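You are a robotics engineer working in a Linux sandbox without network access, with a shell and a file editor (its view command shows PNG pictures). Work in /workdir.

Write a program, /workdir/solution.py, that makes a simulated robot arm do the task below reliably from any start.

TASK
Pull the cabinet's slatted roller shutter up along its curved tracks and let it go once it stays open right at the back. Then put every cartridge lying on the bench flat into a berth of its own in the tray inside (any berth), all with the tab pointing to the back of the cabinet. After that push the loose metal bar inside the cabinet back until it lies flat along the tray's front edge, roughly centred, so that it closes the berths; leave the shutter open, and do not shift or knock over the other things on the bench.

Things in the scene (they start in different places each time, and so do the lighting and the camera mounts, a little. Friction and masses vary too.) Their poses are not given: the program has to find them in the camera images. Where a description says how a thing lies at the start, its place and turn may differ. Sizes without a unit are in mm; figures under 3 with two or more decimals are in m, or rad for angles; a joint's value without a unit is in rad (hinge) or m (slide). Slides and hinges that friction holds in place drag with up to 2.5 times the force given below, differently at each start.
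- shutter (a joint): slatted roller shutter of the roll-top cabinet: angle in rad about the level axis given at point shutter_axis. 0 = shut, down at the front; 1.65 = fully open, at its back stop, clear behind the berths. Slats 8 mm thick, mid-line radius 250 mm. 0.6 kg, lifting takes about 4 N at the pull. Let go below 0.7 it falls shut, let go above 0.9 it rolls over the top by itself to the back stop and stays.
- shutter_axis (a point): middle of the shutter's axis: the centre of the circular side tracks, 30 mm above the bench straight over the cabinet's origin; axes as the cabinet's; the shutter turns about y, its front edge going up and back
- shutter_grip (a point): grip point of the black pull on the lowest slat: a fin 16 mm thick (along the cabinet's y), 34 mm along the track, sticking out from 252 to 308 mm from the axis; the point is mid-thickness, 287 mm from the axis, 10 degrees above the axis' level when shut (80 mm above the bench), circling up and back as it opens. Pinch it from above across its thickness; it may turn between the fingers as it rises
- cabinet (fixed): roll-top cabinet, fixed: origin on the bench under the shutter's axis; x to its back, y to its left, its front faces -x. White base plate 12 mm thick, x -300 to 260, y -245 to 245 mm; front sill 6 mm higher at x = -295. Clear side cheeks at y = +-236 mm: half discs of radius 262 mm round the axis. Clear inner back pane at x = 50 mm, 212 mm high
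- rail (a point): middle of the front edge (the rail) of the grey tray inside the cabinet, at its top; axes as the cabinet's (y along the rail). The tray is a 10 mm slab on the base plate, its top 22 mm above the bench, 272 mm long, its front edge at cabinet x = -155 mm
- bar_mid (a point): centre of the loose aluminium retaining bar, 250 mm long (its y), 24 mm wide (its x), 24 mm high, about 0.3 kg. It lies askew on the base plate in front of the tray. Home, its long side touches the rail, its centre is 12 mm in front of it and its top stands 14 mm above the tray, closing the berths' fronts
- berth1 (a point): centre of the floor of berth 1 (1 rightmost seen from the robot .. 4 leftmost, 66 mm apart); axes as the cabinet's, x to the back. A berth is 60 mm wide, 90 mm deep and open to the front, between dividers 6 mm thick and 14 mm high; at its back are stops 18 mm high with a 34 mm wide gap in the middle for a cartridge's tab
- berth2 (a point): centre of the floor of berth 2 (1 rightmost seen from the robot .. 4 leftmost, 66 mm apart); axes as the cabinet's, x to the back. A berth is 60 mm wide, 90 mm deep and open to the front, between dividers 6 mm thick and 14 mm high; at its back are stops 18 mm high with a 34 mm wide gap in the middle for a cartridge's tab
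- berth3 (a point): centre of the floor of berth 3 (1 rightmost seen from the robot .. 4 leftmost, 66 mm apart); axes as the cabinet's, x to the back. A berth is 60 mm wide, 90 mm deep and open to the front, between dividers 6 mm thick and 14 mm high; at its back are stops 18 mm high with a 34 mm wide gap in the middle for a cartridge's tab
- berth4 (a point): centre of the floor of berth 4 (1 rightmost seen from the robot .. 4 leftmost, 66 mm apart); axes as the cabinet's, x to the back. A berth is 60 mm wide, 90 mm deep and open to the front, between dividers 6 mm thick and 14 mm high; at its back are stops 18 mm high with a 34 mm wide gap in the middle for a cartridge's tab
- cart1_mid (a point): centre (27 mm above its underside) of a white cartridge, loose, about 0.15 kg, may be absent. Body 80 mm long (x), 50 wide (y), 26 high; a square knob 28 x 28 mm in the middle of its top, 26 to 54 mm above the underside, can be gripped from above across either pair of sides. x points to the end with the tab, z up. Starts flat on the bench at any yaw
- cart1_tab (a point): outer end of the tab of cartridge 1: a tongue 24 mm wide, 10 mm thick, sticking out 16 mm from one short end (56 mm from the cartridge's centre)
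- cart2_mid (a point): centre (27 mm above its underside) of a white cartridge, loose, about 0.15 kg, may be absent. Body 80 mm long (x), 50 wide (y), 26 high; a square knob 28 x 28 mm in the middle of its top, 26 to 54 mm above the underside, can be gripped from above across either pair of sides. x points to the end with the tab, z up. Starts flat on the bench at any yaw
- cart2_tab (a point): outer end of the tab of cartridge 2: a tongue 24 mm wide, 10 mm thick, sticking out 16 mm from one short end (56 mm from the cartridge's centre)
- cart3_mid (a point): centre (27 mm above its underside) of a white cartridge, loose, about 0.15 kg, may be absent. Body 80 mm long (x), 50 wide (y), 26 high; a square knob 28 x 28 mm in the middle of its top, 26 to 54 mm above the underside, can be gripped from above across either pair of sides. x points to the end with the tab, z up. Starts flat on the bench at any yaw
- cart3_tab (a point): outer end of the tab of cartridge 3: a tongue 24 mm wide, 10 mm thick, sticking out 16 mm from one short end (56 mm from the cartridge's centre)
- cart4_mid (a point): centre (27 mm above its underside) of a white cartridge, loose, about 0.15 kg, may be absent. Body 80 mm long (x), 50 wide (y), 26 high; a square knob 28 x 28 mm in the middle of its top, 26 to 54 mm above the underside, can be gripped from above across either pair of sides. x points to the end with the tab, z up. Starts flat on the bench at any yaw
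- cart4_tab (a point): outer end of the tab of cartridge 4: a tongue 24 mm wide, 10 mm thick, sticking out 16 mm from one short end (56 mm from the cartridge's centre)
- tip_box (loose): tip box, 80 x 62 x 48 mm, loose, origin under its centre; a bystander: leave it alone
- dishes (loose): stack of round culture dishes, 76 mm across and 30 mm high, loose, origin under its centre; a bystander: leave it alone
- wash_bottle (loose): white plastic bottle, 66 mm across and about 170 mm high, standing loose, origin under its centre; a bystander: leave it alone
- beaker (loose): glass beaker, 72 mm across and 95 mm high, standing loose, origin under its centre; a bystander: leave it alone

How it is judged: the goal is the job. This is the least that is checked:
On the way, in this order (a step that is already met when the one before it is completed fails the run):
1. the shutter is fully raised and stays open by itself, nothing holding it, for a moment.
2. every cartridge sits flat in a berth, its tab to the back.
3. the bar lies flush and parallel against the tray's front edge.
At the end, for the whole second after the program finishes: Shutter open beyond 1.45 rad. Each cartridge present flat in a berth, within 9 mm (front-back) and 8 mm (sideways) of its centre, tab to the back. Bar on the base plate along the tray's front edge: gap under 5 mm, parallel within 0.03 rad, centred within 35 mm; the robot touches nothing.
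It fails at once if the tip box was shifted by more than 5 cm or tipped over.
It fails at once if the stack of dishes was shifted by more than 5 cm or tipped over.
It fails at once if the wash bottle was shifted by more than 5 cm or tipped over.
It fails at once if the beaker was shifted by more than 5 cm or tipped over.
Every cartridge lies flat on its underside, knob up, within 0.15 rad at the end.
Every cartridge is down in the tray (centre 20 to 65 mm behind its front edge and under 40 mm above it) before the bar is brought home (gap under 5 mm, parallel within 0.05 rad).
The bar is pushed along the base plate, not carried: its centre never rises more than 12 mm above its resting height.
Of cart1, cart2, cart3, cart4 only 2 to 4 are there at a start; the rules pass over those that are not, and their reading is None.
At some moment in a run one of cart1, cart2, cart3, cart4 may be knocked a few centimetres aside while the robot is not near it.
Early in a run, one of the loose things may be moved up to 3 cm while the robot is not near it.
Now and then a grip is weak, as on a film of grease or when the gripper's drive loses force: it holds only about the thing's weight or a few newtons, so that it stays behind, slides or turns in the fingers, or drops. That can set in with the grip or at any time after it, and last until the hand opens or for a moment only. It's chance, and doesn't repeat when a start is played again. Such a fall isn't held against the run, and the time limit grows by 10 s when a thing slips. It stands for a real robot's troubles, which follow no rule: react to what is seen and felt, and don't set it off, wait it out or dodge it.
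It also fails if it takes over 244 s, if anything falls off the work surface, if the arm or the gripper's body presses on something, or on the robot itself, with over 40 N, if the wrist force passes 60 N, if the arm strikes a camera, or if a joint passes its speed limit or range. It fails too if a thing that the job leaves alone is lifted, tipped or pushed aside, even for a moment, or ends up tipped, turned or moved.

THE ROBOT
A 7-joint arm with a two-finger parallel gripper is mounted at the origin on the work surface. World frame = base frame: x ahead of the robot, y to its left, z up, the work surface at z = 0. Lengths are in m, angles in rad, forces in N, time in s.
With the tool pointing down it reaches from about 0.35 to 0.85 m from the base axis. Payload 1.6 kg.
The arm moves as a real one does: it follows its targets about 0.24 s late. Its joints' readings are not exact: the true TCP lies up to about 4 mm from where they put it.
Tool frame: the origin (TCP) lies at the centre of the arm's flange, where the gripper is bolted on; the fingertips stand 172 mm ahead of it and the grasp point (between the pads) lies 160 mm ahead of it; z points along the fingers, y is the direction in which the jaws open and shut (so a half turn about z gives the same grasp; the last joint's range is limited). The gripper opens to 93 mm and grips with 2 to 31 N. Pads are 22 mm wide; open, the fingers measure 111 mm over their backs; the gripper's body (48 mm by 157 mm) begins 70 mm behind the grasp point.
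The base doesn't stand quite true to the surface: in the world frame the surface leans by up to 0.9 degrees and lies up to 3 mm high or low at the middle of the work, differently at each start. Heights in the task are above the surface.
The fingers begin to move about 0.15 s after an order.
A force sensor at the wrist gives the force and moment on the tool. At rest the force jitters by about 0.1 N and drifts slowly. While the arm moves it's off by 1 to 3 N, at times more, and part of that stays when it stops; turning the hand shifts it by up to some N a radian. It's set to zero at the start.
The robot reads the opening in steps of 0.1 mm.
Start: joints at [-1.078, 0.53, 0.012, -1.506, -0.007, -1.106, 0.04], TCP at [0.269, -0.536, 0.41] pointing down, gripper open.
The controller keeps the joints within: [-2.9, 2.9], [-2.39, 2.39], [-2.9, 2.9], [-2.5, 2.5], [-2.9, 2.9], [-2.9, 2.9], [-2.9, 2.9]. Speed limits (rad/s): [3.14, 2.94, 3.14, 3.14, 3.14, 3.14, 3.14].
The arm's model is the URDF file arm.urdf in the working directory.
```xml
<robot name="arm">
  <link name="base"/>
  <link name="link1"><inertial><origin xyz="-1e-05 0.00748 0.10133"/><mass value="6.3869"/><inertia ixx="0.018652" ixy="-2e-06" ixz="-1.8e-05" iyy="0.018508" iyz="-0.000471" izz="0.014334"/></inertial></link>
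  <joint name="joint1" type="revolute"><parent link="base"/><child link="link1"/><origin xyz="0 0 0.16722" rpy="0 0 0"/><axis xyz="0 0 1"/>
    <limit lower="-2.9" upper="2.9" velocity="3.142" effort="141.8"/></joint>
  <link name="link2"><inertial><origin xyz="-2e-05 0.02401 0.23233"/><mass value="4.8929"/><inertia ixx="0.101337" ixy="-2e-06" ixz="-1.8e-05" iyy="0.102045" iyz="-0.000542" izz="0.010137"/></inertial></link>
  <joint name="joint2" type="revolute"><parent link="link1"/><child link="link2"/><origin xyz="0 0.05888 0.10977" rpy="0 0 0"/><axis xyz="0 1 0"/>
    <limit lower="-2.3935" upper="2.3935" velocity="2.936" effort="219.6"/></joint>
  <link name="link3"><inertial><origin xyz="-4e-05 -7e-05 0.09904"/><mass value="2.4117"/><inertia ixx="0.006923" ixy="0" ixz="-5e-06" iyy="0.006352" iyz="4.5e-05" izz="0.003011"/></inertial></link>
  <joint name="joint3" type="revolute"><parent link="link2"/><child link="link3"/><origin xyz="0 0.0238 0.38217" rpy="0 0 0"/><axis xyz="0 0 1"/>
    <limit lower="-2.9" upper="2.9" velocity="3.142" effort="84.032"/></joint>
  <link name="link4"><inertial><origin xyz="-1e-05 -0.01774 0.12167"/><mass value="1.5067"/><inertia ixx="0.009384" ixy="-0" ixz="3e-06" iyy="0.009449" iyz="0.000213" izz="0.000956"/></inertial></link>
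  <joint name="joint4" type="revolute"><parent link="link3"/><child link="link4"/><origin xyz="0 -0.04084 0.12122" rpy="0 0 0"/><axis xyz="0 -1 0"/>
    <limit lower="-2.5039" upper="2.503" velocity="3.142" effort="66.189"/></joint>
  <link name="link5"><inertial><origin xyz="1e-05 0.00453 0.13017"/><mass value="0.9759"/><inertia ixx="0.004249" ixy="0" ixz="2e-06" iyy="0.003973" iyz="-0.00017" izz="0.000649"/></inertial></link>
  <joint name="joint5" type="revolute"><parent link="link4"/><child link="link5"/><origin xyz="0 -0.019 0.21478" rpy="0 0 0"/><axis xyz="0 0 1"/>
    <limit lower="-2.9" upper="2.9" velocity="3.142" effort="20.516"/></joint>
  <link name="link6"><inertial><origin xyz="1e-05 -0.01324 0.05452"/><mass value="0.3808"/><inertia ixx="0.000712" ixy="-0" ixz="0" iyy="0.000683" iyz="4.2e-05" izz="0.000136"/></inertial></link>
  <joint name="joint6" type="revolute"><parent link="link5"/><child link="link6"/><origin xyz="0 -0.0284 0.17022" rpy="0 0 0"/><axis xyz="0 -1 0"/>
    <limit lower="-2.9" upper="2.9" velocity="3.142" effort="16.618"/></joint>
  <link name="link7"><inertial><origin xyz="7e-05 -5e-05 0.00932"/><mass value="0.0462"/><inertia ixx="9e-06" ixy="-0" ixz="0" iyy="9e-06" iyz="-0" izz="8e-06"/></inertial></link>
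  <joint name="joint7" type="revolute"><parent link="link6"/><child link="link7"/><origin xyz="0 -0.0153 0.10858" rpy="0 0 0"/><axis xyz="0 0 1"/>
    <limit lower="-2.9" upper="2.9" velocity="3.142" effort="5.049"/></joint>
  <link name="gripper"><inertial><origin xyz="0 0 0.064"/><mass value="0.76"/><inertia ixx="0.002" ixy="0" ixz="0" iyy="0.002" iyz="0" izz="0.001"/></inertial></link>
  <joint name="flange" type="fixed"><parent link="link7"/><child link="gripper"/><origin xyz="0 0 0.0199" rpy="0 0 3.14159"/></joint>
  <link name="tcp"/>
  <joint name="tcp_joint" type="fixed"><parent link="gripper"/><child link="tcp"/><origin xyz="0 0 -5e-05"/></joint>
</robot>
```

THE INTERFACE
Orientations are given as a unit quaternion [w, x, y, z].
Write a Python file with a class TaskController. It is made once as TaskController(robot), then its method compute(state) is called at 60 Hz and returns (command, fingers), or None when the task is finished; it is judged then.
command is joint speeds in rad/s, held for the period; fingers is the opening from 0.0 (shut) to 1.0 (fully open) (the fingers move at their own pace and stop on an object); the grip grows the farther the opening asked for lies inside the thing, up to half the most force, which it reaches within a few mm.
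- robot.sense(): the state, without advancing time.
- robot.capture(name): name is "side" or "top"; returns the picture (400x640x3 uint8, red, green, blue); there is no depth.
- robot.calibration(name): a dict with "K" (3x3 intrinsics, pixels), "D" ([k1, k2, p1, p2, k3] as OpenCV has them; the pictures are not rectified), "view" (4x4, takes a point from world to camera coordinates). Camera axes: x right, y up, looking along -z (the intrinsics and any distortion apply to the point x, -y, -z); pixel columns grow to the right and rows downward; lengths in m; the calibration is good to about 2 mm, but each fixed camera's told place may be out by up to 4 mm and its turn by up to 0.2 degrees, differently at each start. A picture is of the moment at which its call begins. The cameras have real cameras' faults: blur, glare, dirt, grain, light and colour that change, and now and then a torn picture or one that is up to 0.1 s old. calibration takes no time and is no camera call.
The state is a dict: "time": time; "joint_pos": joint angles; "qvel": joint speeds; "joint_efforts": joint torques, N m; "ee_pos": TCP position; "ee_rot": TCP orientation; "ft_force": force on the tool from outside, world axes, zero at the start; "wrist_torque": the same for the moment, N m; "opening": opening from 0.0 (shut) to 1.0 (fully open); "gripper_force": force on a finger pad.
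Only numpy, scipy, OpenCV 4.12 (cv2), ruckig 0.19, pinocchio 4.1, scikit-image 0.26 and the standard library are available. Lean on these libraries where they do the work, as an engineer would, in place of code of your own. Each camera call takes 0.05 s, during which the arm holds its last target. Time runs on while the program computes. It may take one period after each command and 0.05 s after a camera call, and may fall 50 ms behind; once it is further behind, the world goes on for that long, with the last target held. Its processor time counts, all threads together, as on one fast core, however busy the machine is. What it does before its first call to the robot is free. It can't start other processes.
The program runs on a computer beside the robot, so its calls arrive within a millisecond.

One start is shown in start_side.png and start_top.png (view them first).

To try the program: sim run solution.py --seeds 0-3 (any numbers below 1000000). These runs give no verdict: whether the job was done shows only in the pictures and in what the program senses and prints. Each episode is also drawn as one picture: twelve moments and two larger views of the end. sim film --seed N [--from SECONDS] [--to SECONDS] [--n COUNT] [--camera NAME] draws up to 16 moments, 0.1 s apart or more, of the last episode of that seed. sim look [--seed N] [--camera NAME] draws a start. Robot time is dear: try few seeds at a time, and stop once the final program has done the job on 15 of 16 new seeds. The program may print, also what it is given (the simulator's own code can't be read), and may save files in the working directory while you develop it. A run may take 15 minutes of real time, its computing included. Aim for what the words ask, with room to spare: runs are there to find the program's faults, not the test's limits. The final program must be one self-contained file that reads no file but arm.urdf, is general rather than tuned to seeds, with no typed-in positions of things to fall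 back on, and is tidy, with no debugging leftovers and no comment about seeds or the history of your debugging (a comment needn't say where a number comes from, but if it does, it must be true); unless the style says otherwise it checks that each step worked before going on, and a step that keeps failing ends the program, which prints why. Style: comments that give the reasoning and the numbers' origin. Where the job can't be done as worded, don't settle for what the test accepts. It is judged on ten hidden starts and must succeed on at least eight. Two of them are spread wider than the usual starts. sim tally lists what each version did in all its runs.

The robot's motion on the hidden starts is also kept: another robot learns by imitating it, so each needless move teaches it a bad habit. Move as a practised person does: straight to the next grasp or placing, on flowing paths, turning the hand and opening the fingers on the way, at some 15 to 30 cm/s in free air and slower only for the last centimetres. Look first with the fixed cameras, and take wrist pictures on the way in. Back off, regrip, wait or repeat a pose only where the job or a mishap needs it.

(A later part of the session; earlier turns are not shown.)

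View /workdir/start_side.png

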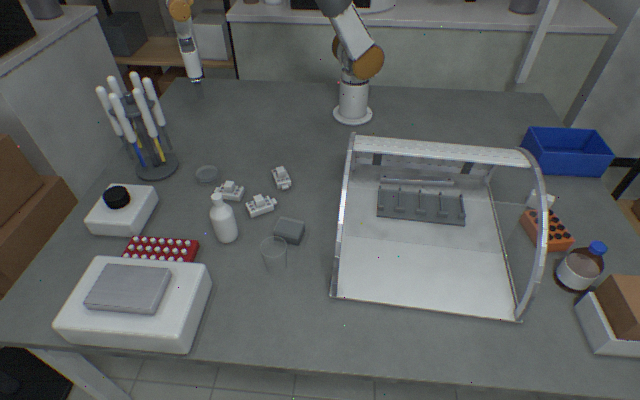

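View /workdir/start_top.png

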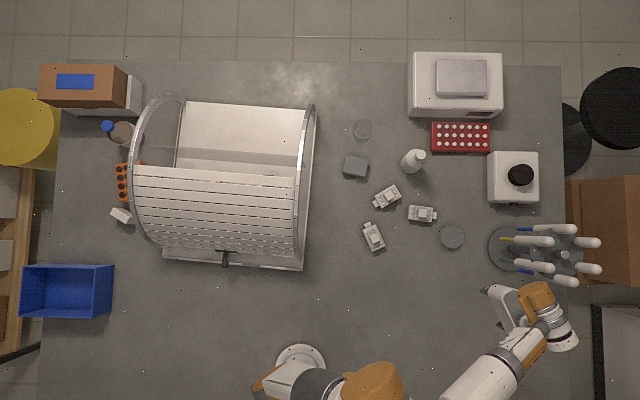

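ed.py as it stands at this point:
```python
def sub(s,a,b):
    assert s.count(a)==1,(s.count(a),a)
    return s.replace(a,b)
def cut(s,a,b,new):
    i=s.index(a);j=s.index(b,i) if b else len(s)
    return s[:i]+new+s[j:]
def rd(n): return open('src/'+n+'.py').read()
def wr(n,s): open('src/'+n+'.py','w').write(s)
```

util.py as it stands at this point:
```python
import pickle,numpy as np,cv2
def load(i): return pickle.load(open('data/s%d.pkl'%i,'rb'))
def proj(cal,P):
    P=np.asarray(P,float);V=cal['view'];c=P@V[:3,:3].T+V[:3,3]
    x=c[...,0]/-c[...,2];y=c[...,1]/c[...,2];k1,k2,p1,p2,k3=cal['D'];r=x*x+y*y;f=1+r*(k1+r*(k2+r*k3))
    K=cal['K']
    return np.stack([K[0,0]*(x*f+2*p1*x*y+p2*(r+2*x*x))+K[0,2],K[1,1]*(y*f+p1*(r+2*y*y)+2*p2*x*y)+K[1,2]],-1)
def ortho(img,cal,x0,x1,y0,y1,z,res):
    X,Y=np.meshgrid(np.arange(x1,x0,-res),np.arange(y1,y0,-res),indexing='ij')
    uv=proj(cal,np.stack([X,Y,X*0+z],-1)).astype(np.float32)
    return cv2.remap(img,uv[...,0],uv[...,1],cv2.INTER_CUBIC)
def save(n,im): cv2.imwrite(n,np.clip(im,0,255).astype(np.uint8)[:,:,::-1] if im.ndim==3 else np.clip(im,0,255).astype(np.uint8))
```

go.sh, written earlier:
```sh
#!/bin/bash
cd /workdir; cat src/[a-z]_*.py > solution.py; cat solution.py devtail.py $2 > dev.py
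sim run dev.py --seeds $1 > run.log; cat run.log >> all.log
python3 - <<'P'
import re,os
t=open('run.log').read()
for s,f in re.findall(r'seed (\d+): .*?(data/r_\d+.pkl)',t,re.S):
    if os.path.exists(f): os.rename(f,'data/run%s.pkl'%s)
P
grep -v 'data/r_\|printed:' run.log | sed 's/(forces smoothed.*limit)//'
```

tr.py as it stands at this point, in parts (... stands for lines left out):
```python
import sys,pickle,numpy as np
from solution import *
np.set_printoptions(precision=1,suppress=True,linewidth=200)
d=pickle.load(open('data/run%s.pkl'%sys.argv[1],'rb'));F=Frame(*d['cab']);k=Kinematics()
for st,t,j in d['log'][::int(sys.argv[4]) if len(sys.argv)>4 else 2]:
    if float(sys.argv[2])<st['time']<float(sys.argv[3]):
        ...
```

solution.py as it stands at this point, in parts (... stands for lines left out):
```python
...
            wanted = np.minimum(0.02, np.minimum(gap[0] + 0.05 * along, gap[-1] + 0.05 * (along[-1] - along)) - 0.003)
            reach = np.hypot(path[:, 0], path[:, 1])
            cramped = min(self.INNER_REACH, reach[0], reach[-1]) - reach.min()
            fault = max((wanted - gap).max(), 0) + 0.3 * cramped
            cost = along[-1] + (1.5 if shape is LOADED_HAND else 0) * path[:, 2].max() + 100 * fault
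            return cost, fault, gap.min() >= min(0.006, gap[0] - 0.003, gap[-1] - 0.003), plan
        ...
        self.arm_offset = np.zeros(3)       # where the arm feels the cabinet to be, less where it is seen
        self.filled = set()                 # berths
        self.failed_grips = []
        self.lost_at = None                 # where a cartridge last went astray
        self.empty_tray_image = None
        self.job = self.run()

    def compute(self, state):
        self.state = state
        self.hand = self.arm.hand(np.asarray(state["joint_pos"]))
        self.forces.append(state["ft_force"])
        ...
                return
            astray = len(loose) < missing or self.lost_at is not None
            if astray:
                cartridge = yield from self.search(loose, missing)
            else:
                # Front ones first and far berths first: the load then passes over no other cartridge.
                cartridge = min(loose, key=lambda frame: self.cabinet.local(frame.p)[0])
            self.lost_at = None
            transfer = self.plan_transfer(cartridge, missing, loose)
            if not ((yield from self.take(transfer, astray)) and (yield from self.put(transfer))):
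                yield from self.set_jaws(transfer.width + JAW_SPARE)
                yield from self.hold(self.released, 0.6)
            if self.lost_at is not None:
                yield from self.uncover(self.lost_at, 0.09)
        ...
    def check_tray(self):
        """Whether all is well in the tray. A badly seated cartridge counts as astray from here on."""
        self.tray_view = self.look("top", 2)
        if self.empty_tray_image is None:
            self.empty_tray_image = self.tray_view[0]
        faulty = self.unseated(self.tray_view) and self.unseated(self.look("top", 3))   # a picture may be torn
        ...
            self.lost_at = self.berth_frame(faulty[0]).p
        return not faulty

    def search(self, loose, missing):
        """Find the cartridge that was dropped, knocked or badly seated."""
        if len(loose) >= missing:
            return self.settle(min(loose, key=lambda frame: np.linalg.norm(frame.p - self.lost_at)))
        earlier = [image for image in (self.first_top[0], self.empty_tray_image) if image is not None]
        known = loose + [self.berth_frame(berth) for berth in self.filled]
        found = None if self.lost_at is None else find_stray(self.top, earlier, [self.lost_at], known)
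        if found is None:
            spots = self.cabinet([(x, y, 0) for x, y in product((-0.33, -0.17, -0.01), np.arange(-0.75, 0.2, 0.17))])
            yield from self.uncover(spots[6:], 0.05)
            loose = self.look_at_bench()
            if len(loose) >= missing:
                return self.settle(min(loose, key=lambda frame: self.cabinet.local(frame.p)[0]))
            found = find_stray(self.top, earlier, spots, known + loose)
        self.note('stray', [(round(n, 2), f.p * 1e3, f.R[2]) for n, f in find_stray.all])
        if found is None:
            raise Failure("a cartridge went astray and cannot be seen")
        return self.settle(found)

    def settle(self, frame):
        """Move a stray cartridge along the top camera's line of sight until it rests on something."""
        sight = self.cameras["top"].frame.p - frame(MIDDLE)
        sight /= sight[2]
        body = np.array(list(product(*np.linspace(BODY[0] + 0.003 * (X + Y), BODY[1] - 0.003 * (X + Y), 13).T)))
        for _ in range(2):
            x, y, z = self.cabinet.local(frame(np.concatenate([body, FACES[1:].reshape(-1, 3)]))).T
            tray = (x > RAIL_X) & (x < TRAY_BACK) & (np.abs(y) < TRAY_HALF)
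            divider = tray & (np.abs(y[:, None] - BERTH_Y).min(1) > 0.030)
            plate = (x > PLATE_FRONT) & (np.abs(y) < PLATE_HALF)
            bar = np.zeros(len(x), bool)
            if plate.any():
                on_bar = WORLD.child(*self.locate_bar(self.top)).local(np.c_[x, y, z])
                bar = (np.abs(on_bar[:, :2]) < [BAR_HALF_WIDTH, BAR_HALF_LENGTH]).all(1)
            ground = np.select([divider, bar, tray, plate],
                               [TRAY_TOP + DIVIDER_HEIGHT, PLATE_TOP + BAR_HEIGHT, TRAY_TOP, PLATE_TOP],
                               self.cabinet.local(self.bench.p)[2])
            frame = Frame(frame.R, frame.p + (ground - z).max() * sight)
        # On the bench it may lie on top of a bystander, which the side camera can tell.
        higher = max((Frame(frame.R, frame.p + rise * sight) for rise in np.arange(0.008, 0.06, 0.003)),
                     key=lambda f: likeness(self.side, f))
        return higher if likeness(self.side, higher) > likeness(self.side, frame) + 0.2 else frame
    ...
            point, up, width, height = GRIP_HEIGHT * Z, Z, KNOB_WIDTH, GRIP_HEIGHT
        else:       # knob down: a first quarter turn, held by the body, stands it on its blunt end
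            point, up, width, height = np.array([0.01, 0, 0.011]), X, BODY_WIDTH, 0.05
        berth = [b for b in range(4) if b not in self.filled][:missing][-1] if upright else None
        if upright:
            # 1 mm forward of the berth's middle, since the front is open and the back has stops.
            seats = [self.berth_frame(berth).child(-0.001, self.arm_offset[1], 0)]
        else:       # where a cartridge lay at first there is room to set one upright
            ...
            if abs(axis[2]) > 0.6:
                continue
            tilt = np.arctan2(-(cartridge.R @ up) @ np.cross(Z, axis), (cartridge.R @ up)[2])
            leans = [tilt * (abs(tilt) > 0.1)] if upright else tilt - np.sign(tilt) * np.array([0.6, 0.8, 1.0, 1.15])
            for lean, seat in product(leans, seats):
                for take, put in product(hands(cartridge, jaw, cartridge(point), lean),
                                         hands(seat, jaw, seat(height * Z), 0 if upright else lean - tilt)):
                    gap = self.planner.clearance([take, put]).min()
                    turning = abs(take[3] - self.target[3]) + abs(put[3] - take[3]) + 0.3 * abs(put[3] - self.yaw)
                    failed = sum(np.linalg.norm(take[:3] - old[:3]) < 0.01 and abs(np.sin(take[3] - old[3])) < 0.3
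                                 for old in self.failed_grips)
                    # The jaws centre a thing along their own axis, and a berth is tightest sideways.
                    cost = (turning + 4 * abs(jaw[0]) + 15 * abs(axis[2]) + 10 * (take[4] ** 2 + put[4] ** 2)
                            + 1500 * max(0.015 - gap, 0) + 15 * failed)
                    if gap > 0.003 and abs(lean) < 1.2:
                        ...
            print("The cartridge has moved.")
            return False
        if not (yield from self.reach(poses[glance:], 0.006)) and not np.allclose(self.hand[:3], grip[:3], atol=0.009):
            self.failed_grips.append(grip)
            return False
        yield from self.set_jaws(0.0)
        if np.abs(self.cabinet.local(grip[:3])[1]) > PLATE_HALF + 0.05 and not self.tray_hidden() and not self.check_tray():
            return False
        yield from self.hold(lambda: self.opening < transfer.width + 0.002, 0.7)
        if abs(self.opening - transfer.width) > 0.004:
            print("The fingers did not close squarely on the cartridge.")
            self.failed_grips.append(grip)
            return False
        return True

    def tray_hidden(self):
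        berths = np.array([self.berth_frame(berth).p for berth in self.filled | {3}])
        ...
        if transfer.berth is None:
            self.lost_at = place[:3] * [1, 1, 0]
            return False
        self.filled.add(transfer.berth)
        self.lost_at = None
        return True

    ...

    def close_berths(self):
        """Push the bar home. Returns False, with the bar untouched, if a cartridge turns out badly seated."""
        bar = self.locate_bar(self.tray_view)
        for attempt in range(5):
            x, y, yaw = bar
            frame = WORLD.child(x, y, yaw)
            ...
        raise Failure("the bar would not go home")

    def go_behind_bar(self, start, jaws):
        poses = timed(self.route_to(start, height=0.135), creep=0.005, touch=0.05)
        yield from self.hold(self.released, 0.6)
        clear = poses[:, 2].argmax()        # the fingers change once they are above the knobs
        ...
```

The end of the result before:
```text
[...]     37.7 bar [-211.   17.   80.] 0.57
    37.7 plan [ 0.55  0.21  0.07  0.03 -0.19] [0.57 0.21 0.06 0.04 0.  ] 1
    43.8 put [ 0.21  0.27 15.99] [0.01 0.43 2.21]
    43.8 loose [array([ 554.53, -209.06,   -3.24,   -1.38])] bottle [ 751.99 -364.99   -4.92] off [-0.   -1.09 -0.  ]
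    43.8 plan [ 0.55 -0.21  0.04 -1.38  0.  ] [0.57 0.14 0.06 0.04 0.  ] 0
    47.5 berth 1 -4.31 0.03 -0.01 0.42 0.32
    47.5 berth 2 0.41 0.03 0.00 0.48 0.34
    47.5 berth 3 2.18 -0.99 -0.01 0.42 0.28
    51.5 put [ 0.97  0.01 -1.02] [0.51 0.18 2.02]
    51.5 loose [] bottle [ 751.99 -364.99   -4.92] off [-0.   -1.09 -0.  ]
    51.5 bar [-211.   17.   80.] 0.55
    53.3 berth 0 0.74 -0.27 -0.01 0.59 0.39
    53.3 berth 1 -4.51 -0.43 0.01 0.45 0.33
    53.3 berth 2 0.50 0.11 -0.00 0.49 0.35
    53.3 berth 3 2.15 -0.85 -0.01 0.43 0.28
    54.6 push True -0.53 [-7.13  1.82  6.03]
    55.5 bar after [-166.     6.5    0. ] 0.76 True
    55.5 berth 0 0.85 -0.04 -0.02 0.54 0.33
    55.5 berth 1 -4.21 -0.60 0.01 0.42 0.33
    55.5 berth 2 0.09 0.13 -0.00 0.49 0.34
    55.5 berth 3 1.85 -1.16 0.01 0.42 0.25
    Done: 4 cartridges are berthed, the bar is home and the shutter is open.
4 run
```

```bash
cd /workdir; python3 - <<'E'
from ed import *
s=rd('e_motion');s=sub(s,"0.3 * cramped","0.3 * max(cramped, 0)");wr('e_motion',s)
E
cat src/[a-z]_*.py > solution.py
cat > t_plan.py <<'E'
from solution import *
import time
np.set_printoptions(precision=3,suppress=True,linewidth=200)
rng=np.random.default_rng(0);R=[]
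for n in range(250):
    c=TaskController(None);U=rng.uniform
    c.yaw=U(-.15,.15);c.cabinet=WORLD.child(U(.57,.74),U(.08,.3),c.yaw);c.bench=WORLD
    c.planner=P=Planner(c.cabinet,np.array([U(.66,.78),U(-.41,-.29),0]));P.shutter_open=True
    while 1:
        f=WORLD.child(U(.3,.72),U(-.52,0),U(-np.pi,np.pi))
        if c.cabinet.local(f.p)[1]<-.3 and np.linalg.norm(f.p-P.bottle)>.09 and np.hypot(*f.p[:2])<.79:break
    b=rng.integers(4);c.target=c.in_cabinet([BERTH_X,BERTH_Y[min(b+1,3)],.065],rng.choice([0,np.pi]))
    if not c.arm.reaches(c.target): c.target[3]=c.yaw
    try:
        t=time.process_time();T=c.plan_transfer(f,b+1,[f]);p1=P.route(c.target,T.take);p2=P.route(T.take,T.put,LOADED_HAND);t=time.process_time()-t
    except Failure as e: print(n,e,c.cabinet.p,c.cabinet.local(f.p),np.linalg.norm(f.p-P.bottle));continue
    q=c.arm.posture(c.target);err=0;vm=0;q4=0
    a,b=timed(p1,creep=0,touch=.04),timed(p2,creep=.003)
    for h in np.r_[a,b]:
        q2=c.arm.solve(h,q);vm=max(vm,abs(q2-q).max()*60);q=q2;err=max(err,abs(c.arm.hand(q)-h)[:3].max());q4=min(q4,q[3])
    R.append([P.clearance(p1).min(),P.clearance(p2,LOADED_HAND).min(),err,vm,q4,p2[:,2].max(),len(a)/60,len(b)/60,t,abs(np.sin(T.put[3]-c.yaw))])
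print('gap1 gap2 err vmax q4 zmax t1 t2 cpu cross');print(np.percentile(R,[0,5,50,80,95,100],axis=0))
E
OMP_NUM_THREADS=1 python3 t_plan.py; python3 tr.py 9 31.5 34 4
cat > show.py <<'E'
import sys
from util import *
from solution import *
d=pickle.load(open('data/run%s.pkl'%sys.argv[1],'rb'));F=Frame(*d['cab']);k=d['cams']['top'];c=Camera(k[0],k[1],Frame(k[2],k[3]));T=[]
for t0 in map(float,sys.argv[2:]):
    im=np.mean([p for t,n,p in d['pics'] if n=='top' and abs(t-t0)<.15],0).astype(np.float32)
    T.append(cv2.resize(cv2.getRectSubPix(im,(130,90),tuple(c.project(F([-.16,0,.03])))),None,fx=6,fy=6,interpolation=cv2.INTER_CUBIC))
while len(T)%2:T.append(T[0]*0)
save('a.png',np.vstack([np.hstack(T[i:i+2]) for i in range(0,len(T),2)]))
E
python3 show.py 9 28.6 37.3 53.3 55.5
```

View /workdir/a.png

```text
23 a cartridge lies where the hand cannot take it [0.639 0.08  0.   ] [ 0.019 -0.303  0.   ] 0.15248630957922402
70 a cartridge lies where the hand cannot take it [0.625 0.114 0.   ] [-0.233 -0.302  0.   ] 0.3658994994524683
160 a cartridge lies where the hand cannot take it [0.635 0.082 0.   ] [ 0.074 -0.304  0.   ] 0.1584890459372716
245 a cartridge lies where the hand cannot take it [0.636 0.088 0.   ] [-0.206 -0.305  0.   ] 0.3097580486943746
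gap1 gap2 err vmax q4 zmax t1 t2 cpu cross
[[ 0.004 -0.003  0.     0.745 -2.457  0.16   2.55   2.917  0.027  0.   ]
 [ 0.02   0.017  0.     0.834 -2.369  0.16   2.804  3.167  0.029  0.   ]
 [ 0.038  0.029  0.     1.307 -2.277  0.16   3.383  3.717  0.039  0.   ]
 [ 0.039  0.034  0.     1.686 -2.179  0.28   3.733  4.     0.044  0.   ]
 [ 0.043  0.037  0.     2.143 -2.071  0.32   3.996  4.283  0.052  1.   ]
 [ 0.047  0.039  0.     2.421 -1.764  0.36   4.567  4.767  0.095  1.   ]]
31.56 [-103.1 -143.3  331.5] [ -99.6 -212.1  358. ] [ 1.3  0.4 -2. ] [ 0.3 -1.8  0.2] 0 28.0 15.4
31.62 [-104.1 -127.   320.3] [ -99.8 -193.1  354.1] [ 0.7  2.  -2. ] [ 0.9 -0.7  0.3] 0 28.0 15.4
31.69 [-105.2 -111.5  307.8] [-100.2 -174.6  347.8] [-0.3  1.6 -1.6] [ 1.5 -0.5  0.1] 0 28.0 15.4
31.76 [-106.4  -96.9  294.3] [-100.9 -156.9  339.5] [-1.9  2.1 -1.3] [ 1.  -0.2 -0.1] 0 28.0 15.4
31.82 [-107.5  -83.7  279.4] [-101.7 -140.   329.6] [-1.   0.9 -0.9] [1.4 0.2 0.5] 0 28.0 15.4
31.89 [-108.4  -72.3  263. ] [-102.6 -123.8  318.2] [-1.2 -0.2 -1.1] [1.9 0.9 0. ] 0 28.0 15.4
31.96 [-109.2  -62.7  245.6] [-103.6 -108.7  305.6] [ 0.7 -0.1 -0.7] [ 1.3  0.4 -0.2] 0 28.0 15.4
32.02 [-109.8  -54.8  227.2] [-104.5  -94.8  291.6] [ 0.1  0.1 -1.6] [2.3 0.4 0.2] 0 28.0 15.4
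32.09 [-110.4  -48.4  208.3] [-105.4  -82.3  276.3] [-0.3  1.4 -2.1] [ 3.  -0.1  0.1] 0 28.0 15.4
32.16 [-110.7  -43.5  188.9] [-106.1  -71.5  259.8] [-1.1  1.  -2.1] [ 2.8 -0.3  0.2] 0 28.0 15.4
32.23 [-111.   -39.7  169.3] [-106.8  -62.3  242.3] [-0.7  0.6 -1.7] [ 3.   1.  -0.5] 0 28.0 15.4
32.29 [-111.2  -37.   149.5] [-107.4  -54.7  224. ] [-0.1 -0.  -1.4] [ 2.2  1.  -0.1] 0 28.0 15.4
32.36 [-111.3  -35.3  129.5] [-107.8  -48.5  205.1] [-0.3  1.1 -2.4] [2.4 0.7 0.1] 0 28.0 15.4
32.42 [-111.4  -34.4  110.7] [-108.1  -43.6  185.8] [-0.4 -0.1 -1.7] [1.8 0.6 0.5] 0 28.0 15.4
32.49 [-111.3  -34.2   95.7] [-108.3  -39.9  166.3] [-0.1  0.2 -2.3] [ 1.7  0.9 -0.5] 0 28.0 15.4
32.56 [-111.2  -34.2   84.7] [-108.5  -37.3  146.7] [-1.1  0.9 -1.5] [ 1.9 -0.4 -0.1] 0 28.0 15.4
32.62 [-111.1  -34.1   77.5] [-109.   -35.7  128.2] [-1.1  1.4 -2. ] [ 0.9 -0.2  0.6] 0 28.0 15.4
32.69 [-111.1  -34.1   73. ] [-109.5  -34.9  111.8] [ 0.7  0.9 -2.2] [ 0.7  0.  -0.2] 0 28.0 15.4
32.76 [-111.1  -34.1   70.2] [-109.9  -34.5   98.6] [ 0.3 -0.4 -3.2] [ 0.7  0.2 -0.2] 0 28.0 15.4
32.83 [-111.   -34.1   68.4] [-110.   -34.3   88.6] [ 0.5 -0.2 -3.3] [-1.5 -0.5  0.6] 0 28.0 15.4
32.89 [-111.   -34.1   67.1] [-110.   -34.2   81.6] [ 0.6 -0.3 -2.1] [0.8 0.1 0.2] 0 28.0 15.4
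32.96 [-111.   -34.1   65.9] [-110.   -34.1   76.9] [-0.4 -0.3 -1.5] [-0.8 -0.2  0.2] 0 28.0 15.4
33.02 [-111.   -34.1   64.7] [-109.9  -34.1   73.7] [-0.1  0.5 -2. ] [-0.5  0.   0.2] 0 28.0 15.4
33.09 [-111.   -34.1   63.5] [-109.9  -34.    71.3] [-0.2 -0.1 -2.1] [ 0.3 -0.3  0.1] 0 28.0 15.4
33.16 [-111.   -34.1   62.3] [-109.9  -33.9   69.4] [-0.2 -0.7 -1.7] [-0.2 -0.7  0.8] 0 28.0 15.4
33.23 [-111.   -34.1   61.1] [-110.   -33.8   67.6] [ 0.4 -0.3 -2.2] [-0.1 -0.7  0.3] 0 28.0 15.4
33.29 [-110.9  -34.1   59.9] [-110.1  -33.9   65.9] [ 0.   0.  -1.6] [-0.5 -0.3  0.8] 0 28.0 15.4
33.36 [-110.9  -34.1   58.7] [-110.3  -33.9   64.3] [-0.3 -0.1 -1.8] [-0.3 -0.6 -0.2] 0 28.0 15.4
33.42 [-111.   -34.1   63.3] [-110.   -33.7   63.1] [-1.3  2.6 10.5] [27.6 28.1  0.7] 48 27.9 15.5
33.64 [-111.   -34.1   64.4] [-110.1  -33.6   62.7] [-0.2 -0.  -0.5] [-1.   0.3  0.1] 48 40.9 0.0
33.71 [-111.1  -34.1   69.4] [-110.3  -33.7   62.7] [ 0.   0.1 -0.2] [ 0.  -1.3  0.1] 48 46.3 0.0
33.77 [-111.2  -34.1   78.3] [-110.7  -33.8   62.9] [-0.1 -0.2  0.1] [ 0.3 -1.3  0.1] 48 47.5 0.0
33.84 [-111.3  -34.2   91.3] [-111.5  -34.1   64.3] [0.  0.4 0.2] [ 0.4 -2.2  0.6] 48 47.9 0.0
33.91 [-111.3  -34.3  108.2] [-112.5  -34.4   67.9] [ 0.5 -0.2 -0.2] [-0.3  0.1  0.5] 48 48.0 0.0
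33.98 [-110.7  -35.   127.9] [-112.7  -34.5   75.1] [-0.6  0.2 -0.9] [-0.2 -0.6  0.3] 48 48.0 0.0
```

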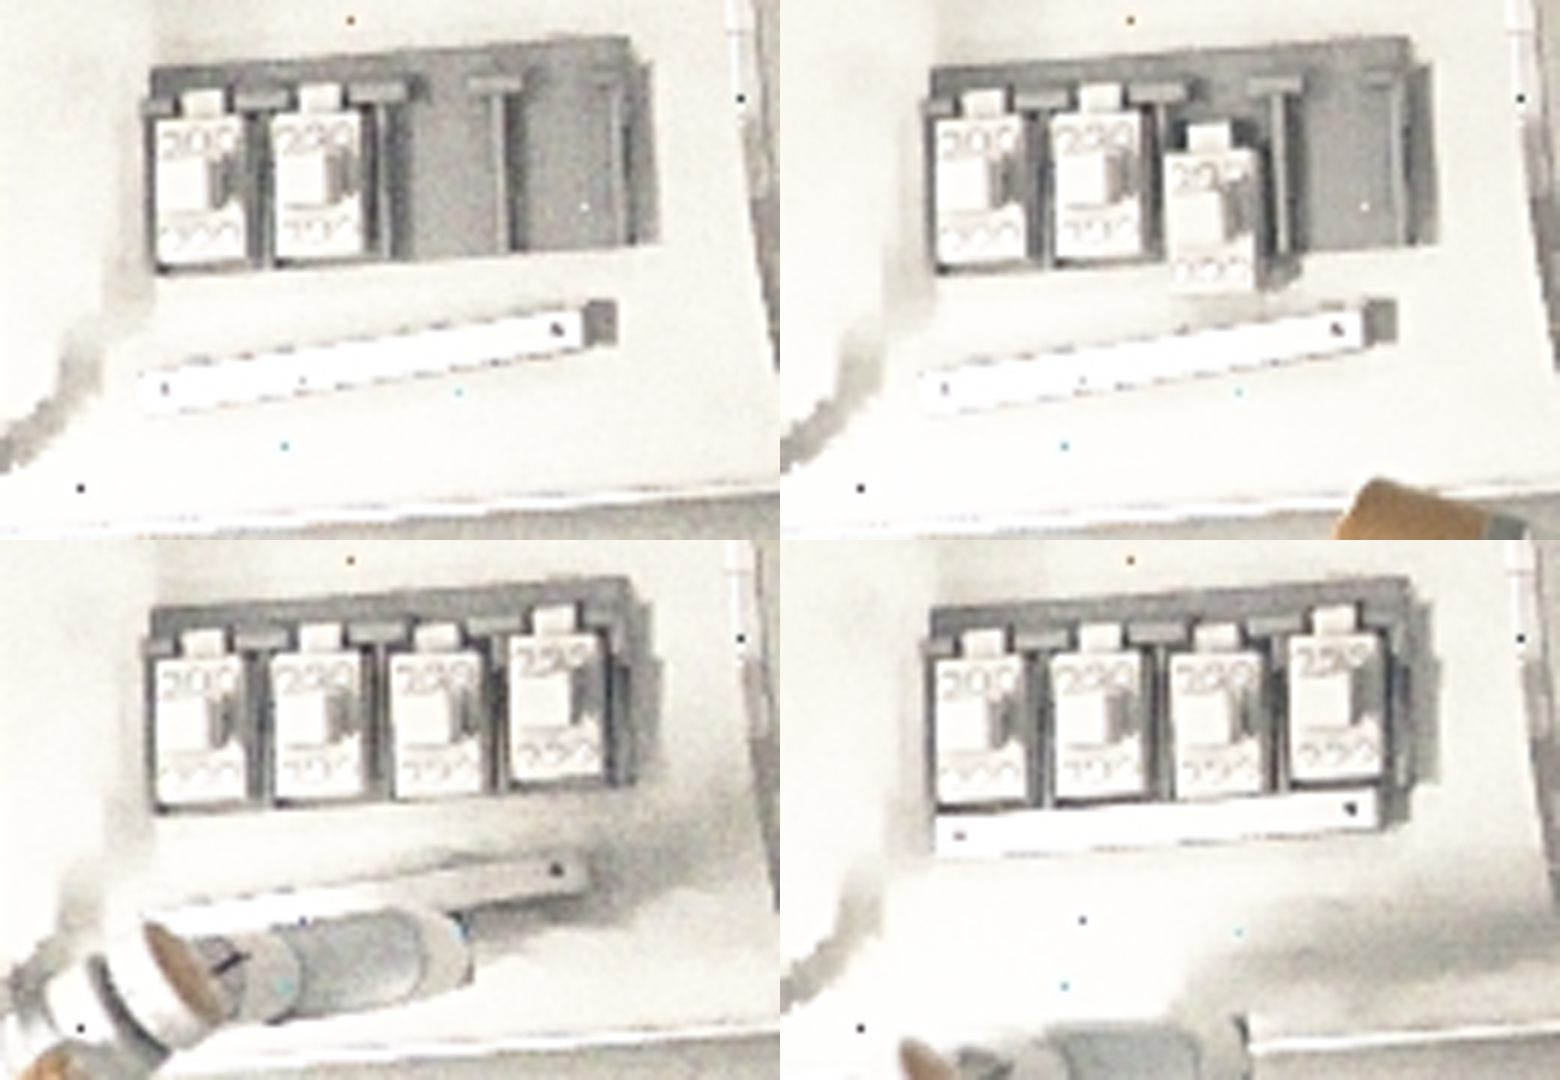

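```bash
cd /workdir; python3 - <<'E'
from ed import *
s=rd('d_things')
s+='''
def ground_height(points, bench, bar, berths):
    """Height of what is known to stand under points given in the cabinet's frame."""
    x, y = points[..., 0], points[..., 1]
    plate = (x > PLATE_FRONT) & (np.abs(y) < PLATE_HALF)
    tray = (x > RAIL_X) & (x < TRAY_BACK) & (np.abs(y) < TRAY_HALF)
    sideways = np.abs(y[..., None] - BERTH_Y)
    stop = tray & (np.abs(x - BERTH_X - 0.05) < 0.005) & (sideways.min(-1) > 0.017)
    divider = tray & (x < BERTH_X + 0.045) & (sideways.min(-1) > 0.030)
    knob, body = ((np.abs(x - BERTH_X) < box[1, 0]) & (sideways[..., berths] < box[1, 1]).any(-1) for box in (KNOB, BODY))
    on_bar = (np.abs(WORLD.child(*bar).local(points)[..., :2]) < [BAR_HALF_WIDTH, BAR_HALF_LENGTH]).all(-1)
    return np.select([knob, body, stop, divider, on_bar, tray, plate & (x < PLATE_FRONT + 0.01), plate],
                     [TRAY_TOP + KNOB[1, 2], TRAY_TOP + BODY[1, 2], TRAY_TOP + STOP_HEIGHT, TRAY_TOP + DIVIDER_HEIGHT,
                      PLATE_TOP + BAR_HEIGHT, TRAY_TOP, SILL_TOP, PLATE_TOP], bench)


def skin(box):
    """Points on the faces of a box, about 5 mm apart."""
    grid = np.array(list(product(*(np.linspace(a, b, int((b - a) / 0.005) + 1) for a, b in box.T))))
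    return grid[(np.isclose(grid, box[0]) | np.isclose(grid, box[1])).any(1)]


SKIN = np.concatenate([skin(box) for box in (BODY, TAB, KNOB)])


def rest(frame, ground, eye, tip=True):
    """Let a cartridge seen by one camera come to rest on `ground` (points -> depth below it): tip it to
    the nearest balance, and move it along the line of sight until it touches."""
    weight = 0.018 * Z          # centre of its volume
    sight = (eye - frame.p) / (eye - frame.p)[2]

    def dropped(R):
        return Frame(R, frame(weight) - R @ weight)

    for step in (0.16, 0.08, 0.04, 0.02) if tip else ():
        for _ in range(4):
            frame = min([frame] + [dropped(turn(step * d) @ frame.R) for d in CIRCLE @ turn(heading(frame) * Z).T],
                        key=lambda f: ground(f(SKIN)).max())
    return Frame(frame.R, frame.p + ground(frame(SKIN)).max() * sight)

'''
wr('d_things',s)
s=rd('f_job')
s=cut(s,"    def settle(","        # On the bench it may lie",'''    def settle(self, frame):
        """Work out a stray cartridge's height and tilt, which the top camera shows poorly, from what it lies on."""
        eye = self.cameras["top"].frame.p
        inside = abs(self.cabinet.local(frame.p)[1]) < PLATE_HALF
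        bar = self.locate_bar(self.top) if inside else (BAR_HOME, 0, 0)
        bench = self.cabinet.local(self.bench.p)[2]

        def ground(points):
            points = self.cabinet.local(points)
            return ground_height(points, bench, bar, list(self.filled)) - points[:, 2]

        seen = rest(frame, ground, eye, tip=False)
        # 3 mm either way decides whether it is up on an edge, so each case is tried against the picture.
        resting = [rest(Frame(seen.R, seen.p + shift), ground, eye) for shift in (FREE, *0.003 * CIRCLE[1::2])]
        frame = max((fit_cartridge([self.top], f) for f in resting), key=lambda f: likeness(self.top, f))
        self.note('settle', seen.p*1e3, seen.R[2], likeness(self.top, seen), [(f.R[2], round(likeness(self.top, fit_cartridge([self.top], f)).item(),2)) for f in resting])
        if likeness(self.top, seen) > likeness(self.top, frame) + 0.15:
            frame = seen                    # it leans on something else
        sight = (eye - frame.p) / (eye - frame.p)[2]
''')
s=sub(s,"""            leans = [tilt * (abs(tilt) > 0.1)] if upright else tilt - np.sign(tilt) * np.array([0.6, 0.8, 1.0, 1.15])
            for lean, seat in product(leans, seats):
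                for take, put in product(hands(cartridge, jaw, cartridge(point), lean),
                                         hands(seat, jaw, seat(height * Z), 0 if upright else lean - tilt)):
""","""            tilt *= abs(tilt) > 0.06
            # The hand's slant to the cartridge: a little helps in a tight spot; a toppled one is taken
            # leaning one way and set down leaning the other.
            slants = (0, -0.25, 0.25, -0.45, 0.45) if upright else -np.sign(tilt) * np.array([0.6, 0.8, 1.0, 1.15])
            for slant, seat in product(slants, seats):
                lean, spare = tilt + slant, 0.003 * (slant != 0)       # a slanted pad's corner hangs lower
                for take, put in product(hands(cartridge, jaw, cartridge(point + spare * up), lean),
                                         hands(seat, jaw, seat((height + spare) * Z), slant)):
""")
s=sub(s,"10 * (take[4] ** 2 + put[4] ** 2)","(25 * abs(slant) if upright else 10 * (lean ** 2 + slant ** 2))")
s=sub(s,"""        berth = [b for b in range(4) if b not in self.filled][:missing][-1] if upright else None
        if upright:
""","""        berth = None
        if upright:
            free = [b for b in range(4) if b not in self.filled]
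            berth = min(free, key=lambda b: np.linalg.norm(self.berth_frame(b).p - cartridge.p))
            if abs(self.cabinet.local(cartridge.p)[1]) > TRAY_HALF:
                berth = free[:missing][-1]
""")
s=sub(s,"height=0.135), creep=0.005, touch=0.05)","height=0.135), creep=0.014, touch=0.05)")
s=sub(s,"""        if np.abs(self.cabinet.local(grip[:3])[1]) > PLATE_HALF + 0.05 and not self.tray_hidden() and not self.check_tray():
            return False
""","""        self.lost_at = None
        if not (careful or self.tray_hidden() or self.check_tray()):
            stray = self.find_stray(self.tray_view, [self.lost_at], [])
            if stray is None or abs(self.cabinet.local([stray(MIDDLE), transfer.put[:3]])[:, 1] @ [1, -1]) < 0.058:
                return False                # it may block this one's berth, so it has to come first
""")
s=sub(s,"""            self.failed_grips.append(grip)
            return False
        return True
""","""            self.failed_grips.append(grip)
            self.lost_at = cartridge.p if self.lost_at is None else self.lost_at
            return False
        return True
""")
s=sub(s,"        self.filled.add(transfer.berth)\n        self.lost_at = None\n","        self.filled.add(transfer.berth)\n")
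s=cut(s,"        earlier = [image for","        if found is None:","        found = None if self.lost_at is None else self.find_stray(self.top, [self.lost_at], loose)\n")
s=sub(s,"find_stray(self.top, earlier, spots, known + loose)","self.find_stray(self.top, spots, loose)")
s=sub(s,"    def search(",'''    def find_stray(self, view, spots, loose):
        earlier = [image for image in (self.first_top[0], self.empty_tray_image) if image is not None]
        return find_stray(view, earlier, spots, loose + [self.berth_frame(berth) for berth in self.filled])

    def search(''')
s=sub(s,"if self.empty_tray_image is None:","if not self.filled:")
s=sub(s,"        bar = self.locate_bar(self.tray_view)\n","""        if self.tray_view is None:
            yield from self.uncover(self.cabinet([[-0.22, y, PLATE_TOP] for y in (-0.13, 0, 0.13)]), 0.04)
        bar = self.locate_bar(self.tray_view or self.look("top", 3))
""")
s=sub(s,"        self.empty_tray_image = None\n","        self.empty_tray_image = None\n        self.tray_view = None               # the last clear look into the cabinet, while it holds good\n")
s=sub(s,"                cartridge = yield from self.search(loose, missing)\n","""                cartridge = yield from self.search(loose, missing)
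                if abs(self.cabinet.local(cartridge.p)[1]) < PLATE_HALF:
                    self.tray_view = None   # it may have shifted the bar
""")
s=sub(s,"(round(n, 2), f.p","(round(float(n), 2), f.p")
wr('f_job',s)
E
cat > inject.py <<'E'

_Dev=TaskController
class TaskController(_Dev):
    drops=0;t_open=None
    def put(s,tr):
        rng=np.random.default_rng(int(s.cabinet.p[0]*1e3)+17*s.drops+len(s.filled))
        if s.drops<=len(s.filled) and s.drops<3 and tr.berth is not None:
            s.drops=len(s.filled)+1;s.t_open=s.state['time']+rng.uniform(.9,3.2)
        r=yield from super().put(tr)
        s.t_open=None
        return r
    def command(s,t):
        v,f=super().command(t)
        if s.t_open and 0<s.state['time']-s.t_open<.17: f=.034/STROKE
        return v,f
    def plan_transfer(s,c,*a):
        if not any(c is f for f in a[1]):
            cam=s.cameras['top'];ce=cam.project(c(MIDDLE));im=[p for t,n,p in s.pics if n=='top'][-1]
            s.tiles=getattr(s,'tiles',[])+[(s.state['time'],im,ce,cam.project(c(FACES.reshape(-1,4,3))))]
            s.log.append(None);s.log.pop();s.pics.append((s.state['time'],'tile',s.tiles[-1]))
        return super().plan_transfer(c,*a)
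E
cat > tiles.py <<'E'
import sys
from util import *
T=[]
for sd in sys.argv[1:]:
    try:d=pickle.load(open('data/run%s.pkl'%sd,'rb'))
    except: continue
    for _,n,p in d['pics']:
        if n=='tile':
            t,im,ce,F=p;a=cv2.resize(cv2.getRectSubPix(im,(56,56),tuple(ce)),None,fx=5,fy=5,interpolation=cv2.INTER_CUBIC);a=(a*(255/a.max())).astype(np.uint8);b=a.copy()
            cv2.polylines(b,np.rint((F-ce+28)*5).astype(np.int32),True,(255,0,0));cv2.putText(b,'%s %.1f'%(sd,t),(5,20),0,.6,(255,255,0),2);T.append(np.hstack([a,b]))
while len(T)%3:T.append(T[0]*0)
save('a.png',np.vstack([np.hstack(T[i:i+3]) for i in range(0,len(T),3)]))
E
./go.sh 2,4,5,7 inject.py | grep -v 'drawn\| berth [0-3] -\?[0-9]\| loose\| bar \['; python3 tiles.py 2 4 5 7
```

View /workdir/a.png

```text
seed 2: ran (16.88 s, 0.7 s of it while the program computed)
  peaks : {'wrist_N': 8.87, 'joint_speed': 0.29}
    0.0 survey [0.63 0.24 0.  ] -0.06 3 [-4.31 -2.39]
    6.9 plan [ 0.51 -0.48  0.04  0.65  0.  ] [0.52 0.27 0.07 3.08 0.  ] 2
    A cartridge slipped from the fingers.
    13.7 drop [-260.56 -309.15  278.34]
    14.9 stray [(0.61, array([293.75, -90.94,  37.24]), array([ 0.91, -0.42, -0.08])), (0.62, array([297.65, -94.7 ,  35.98]), array([-0.11,  0.99, -0.04])), (0.62, array([294.35, -95.23,  38.51]), array([-0.03,  0.99, -0.13])), (0.86, array([297.97, -96.14,  36.22]), array([ 0.15, -0.99, -0.05]))]
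    14.9 settle [297.36 -96.18  31.32] [ 0.15 -0.99 -0.05] 0.86 [(array([-0.01, -1.  , -0.01]), 0.84), (array([-0.01, -1.  , -0.01]), 0.84), (array([-0.01, -1.  , -0.01]), 0.84), (array([-0.01, -1.  , -0.01]), 0.84), (array([-0.01, -1.  , -0.01]), 0.84)]
    Stopped: a cartridge lies where the hand cannot take it.
seed 4: ran (62.13 s, 1.65 s of it while the program computed)
  peaks : {'wrist_N': 21.04, 'joint_speed': 0.55}
    0.0 survey [ 0.68  0.24 -0.  ] -0.07 4 [-0.7  -0.16]
    7.1 plan [ 0.39 -0.41  0.05 -0.31  0.  ] [0.58 0.34 0.06 3.07 0.  ] 3
    A cartridge slipped from the fingers.
    13.7 drop [-347.15 -240.06  161.87]
    14.8 settle [341.29   2.14   3.55] [ 0.   -0.01  1.  ] 0.54 [(array([ 0.  , -0.01,  1.  ]), 0.56), (array([-0.05, -0.16,  0.99]), 0.53), (array([ 0.  , -0.01,  1.  ]), 0.54), (array([ 0.  , -0.01,  1.  ]), 0.55), (array([ 0.  , -0.23,  0.97]), 0.46)]
    14.8 plan [0.34 0.   0.05 0.04 0.  ] [0.58 0.34 0.06 1.5  0.  ] 3
    21.5 put [ 0.34 -0.02  3.73] [0.32 0.37 1.82]
    21.5 plan [ 0.51 -0.27  0.05  1.43  0.  ] [0.57 0.28 0.06 3.07 0.  ] 2
    A cartridge slipped from the fingers.
    27.5 drop [-344.06 -237.5   162.3 ]
    28.7 settle [288.01  -7.82   4.28] [ 0.   -0.01  1.  ] 0.62 [(array([ 0.  , -0.01,  1.  ]), 0.62), (array([ 0.  , -0.01,  1.  ]), 0.62), (array([ 0.  , -0.01,  1.  ]), 0.62), (array([ 0.  , -0.01,  1.  ]), 0.63), (array([ 0.  , -0.01,  1.  ]), 0.62)]
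    28.7 plan [ 0.29 -0.01  0.05  1.94  0.25] [0.57 0.28 0.07 3.07 0.25] 2
    34.8 put [ 0.39 -0.18  3.66] [1.03 0.93 2.99]
    34.8 plan [ 0.65 -0.08  0.04  0.96  0.  ] [0.57 0.21 0.06 1.5  0.  ] 1
    A cartridge slipped from the fingers.
    42.0 drop [-149.47  -48.32  131.96]
    43.5 stray [(0.53, array([495.33, 180.76,  58.42]), array([-0.07, -0.49, -0.87])), (0.52, array([495.21, 181.64,  61.07]), array([-0.06, -0.25, -0.97])), (0.56, array([496.88, 191.72,   8.14]), array([-0.01,  0.1 ,  0.99])), (0.56, array([498.05, 191.47,   8.16]), array([0.05, 0.1 , 0.99]))]
    43.5 settle [496.83 183.42  41.97] [0.05 0.1  0.99] 0.50 [(array([-0.01, -0.01,  1.  ]), 0.49), (array([-0.01, -0.01,  1.  ]), 0.48), (array([-0.01, -0.01,  1.  ]), 0.49), (array([-0.01, -0.01,  1.  ]), 0.49), (array([-0.01, -0.01,  1.  ]), 0.49)]
    43.5 plan [ 0.5   0.18  0.08 -0.13  0.  ] [ 0.57  0.15  0.07 -0.07  0.  ] 0
    48.8 put [0.66 0.46 1.13] [-0.78  1.12  6.77]
    48.8 plan [ 0.66 -0.19  0.04 -0.21  0.  ] [0.57 0.21 0.06 3.07 0.  ] 1
    56.4 put [1.31 0.29 2.25] [1.51 0.94 3.77]
    59.6 push True -1.20 [-6.18  0.82  6.02]
    60.6 bar after [-167.5   -1.     0. ] 0.87 True
    Done: 4 cartridges are berthed, the bar is home and the shutter is open.
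seed 5: ran (15.98 s, 0.93 s of it while the program computed)
  peaks : {'wrist_N': 13.79, 'joint_speed': 0.29}
    0.0 survey [0.63 0.23 0.  ] -0.03 2 [-4.84 -2.09]
    6.9 plan [ 0.48 -0.13  0.04 -1.57  0.  ] [ 0.51  0.2   0.07 -0.03  0.  ] 1
    A cartridge slipped from the fingers.
    12.7 drop [-207.58 -100.84  209.06]
    13.8 stray [(0.21, array([361.5 , 129.25,  34.25]), array([0.99, 0.15, 0.03])), (0.0, array([382.4, 179.9,   8.3]), array([-0.12,  0.09,  0.99])), (0.34, array([420.15, 156.49,  34.63]), array([0.26, 0.97, 0.01])), (0.53, array([379.35, 173.86,  60.58]), array([-0.23,  0.22, -0.95]))]
    13.8 settle [381.38 166.24  93.44] [-0.23  0.22 -0.95] 0.46 [(array([-0.28,  0.01, -0.96]), 0.49), (array([-0.23,  0.01, -0.97]), 0.49), (array([-0.34,  0.01, -0.94]), 0.46), (array([-0.46,  0.01, -0.89]), 0.0), (array([-0.36, -0.  , -0.93]), 0.45)]
    Stopped: a cartridge lies where the hand cannot take it.
seed 7: ran (30.07 s, 1.23 s of it while the program computed)
  peaks : {'wrist_N': 55.16, 'joint_speed': 0.43}
    0.0 survey [0.61 0.26 0.  ] -0.04 2 [-2.17 -1.04]
    6.9 plan [ 0.46 -0.13  0.04 -2.07  0.  ] [ 0.5   0.23  0.07 -0.04  0.  ] 1
    A cartridge slipped from the fingers.
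    13.6 drop [-111.83  -36.33  102.93]
    15.2 stray [(0.44, array([499.  , 235.47,   8.64]), array([-0.04, -0.21,  0.98])), (0.7, array([496.51, 221.77,  61.88]), array([-0.07, -0.06, -1.  ])), (0.7, array([499.6 , 235.66,   8.73]), array([0.03, 0.23, 0.97])), (0.7, array([499.28, 235.7 ,   8.73]), array([0.02, 0.23, 0.97]))]
    15.2 settle [497.73 227.85  35.88] [0.02 0.23 0.97] 0.60 [(array([0.08, 0.15, 0.99]), 0.58), (array([-0.01,  0.06,  1.  ]), 0.58), (array([0.  , 0.07, 1.  ]), 0.59), (array([-0.01,  0.43,  0.9 ]), 0.52), (array([0.07, 0.32, 0.95]), 0.57)]
    15.2 plan [ 0.5   0.22  0.07 -0.06  0.  ] [ 0.5   0.23  0.07 -0.04  0.  ] 1
    19.5 put [ 0.51 -0.13  2.45] [-2.23 -0.45  9.91]
    19.5 plan [ 0.67 -0.26  0.04 -0.43  0.  ] [0.5  0.16 0.07 3.1  0.  ] 0
    A cartridge slipped from the fingers.
    26.9 drop [-148.76 -115.79  202.83]
    28.1 stray [(0.49, array([442.89, 111.3 ,  38.18]), array([ 0.99, -0.09, -0.12])), (0.67, array([444.01, 102.85,  32.74]), array([-0.27, -0.96,  0.08])), (0.59, array([443.19, 101.59,  31.16]), array([0.22, 0.97, 0.14])), (0.68, array([443.55, 103.72,  32.8 ]), array([-0.24, -0.97,  0.08]))]
    28.1 settle [443.36 100.52  50.24] [-0.24 -0.97  0.08] 0.68 [(array([ 0.01, -1.  ,  0.01]), 0.61), (array([ 0.01, -1.  ,  0.01]), 0.62), (array([ 0.01, -1.  ,  0.01]), 0.62), (array([ 0.01, -1.  ,  0.01]), 0.61), (array([ 0.01, -1.  ,  0.01]), 0.6)]
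    Stopped: a cartridge lies where the hand cannot take it.
4 run
```

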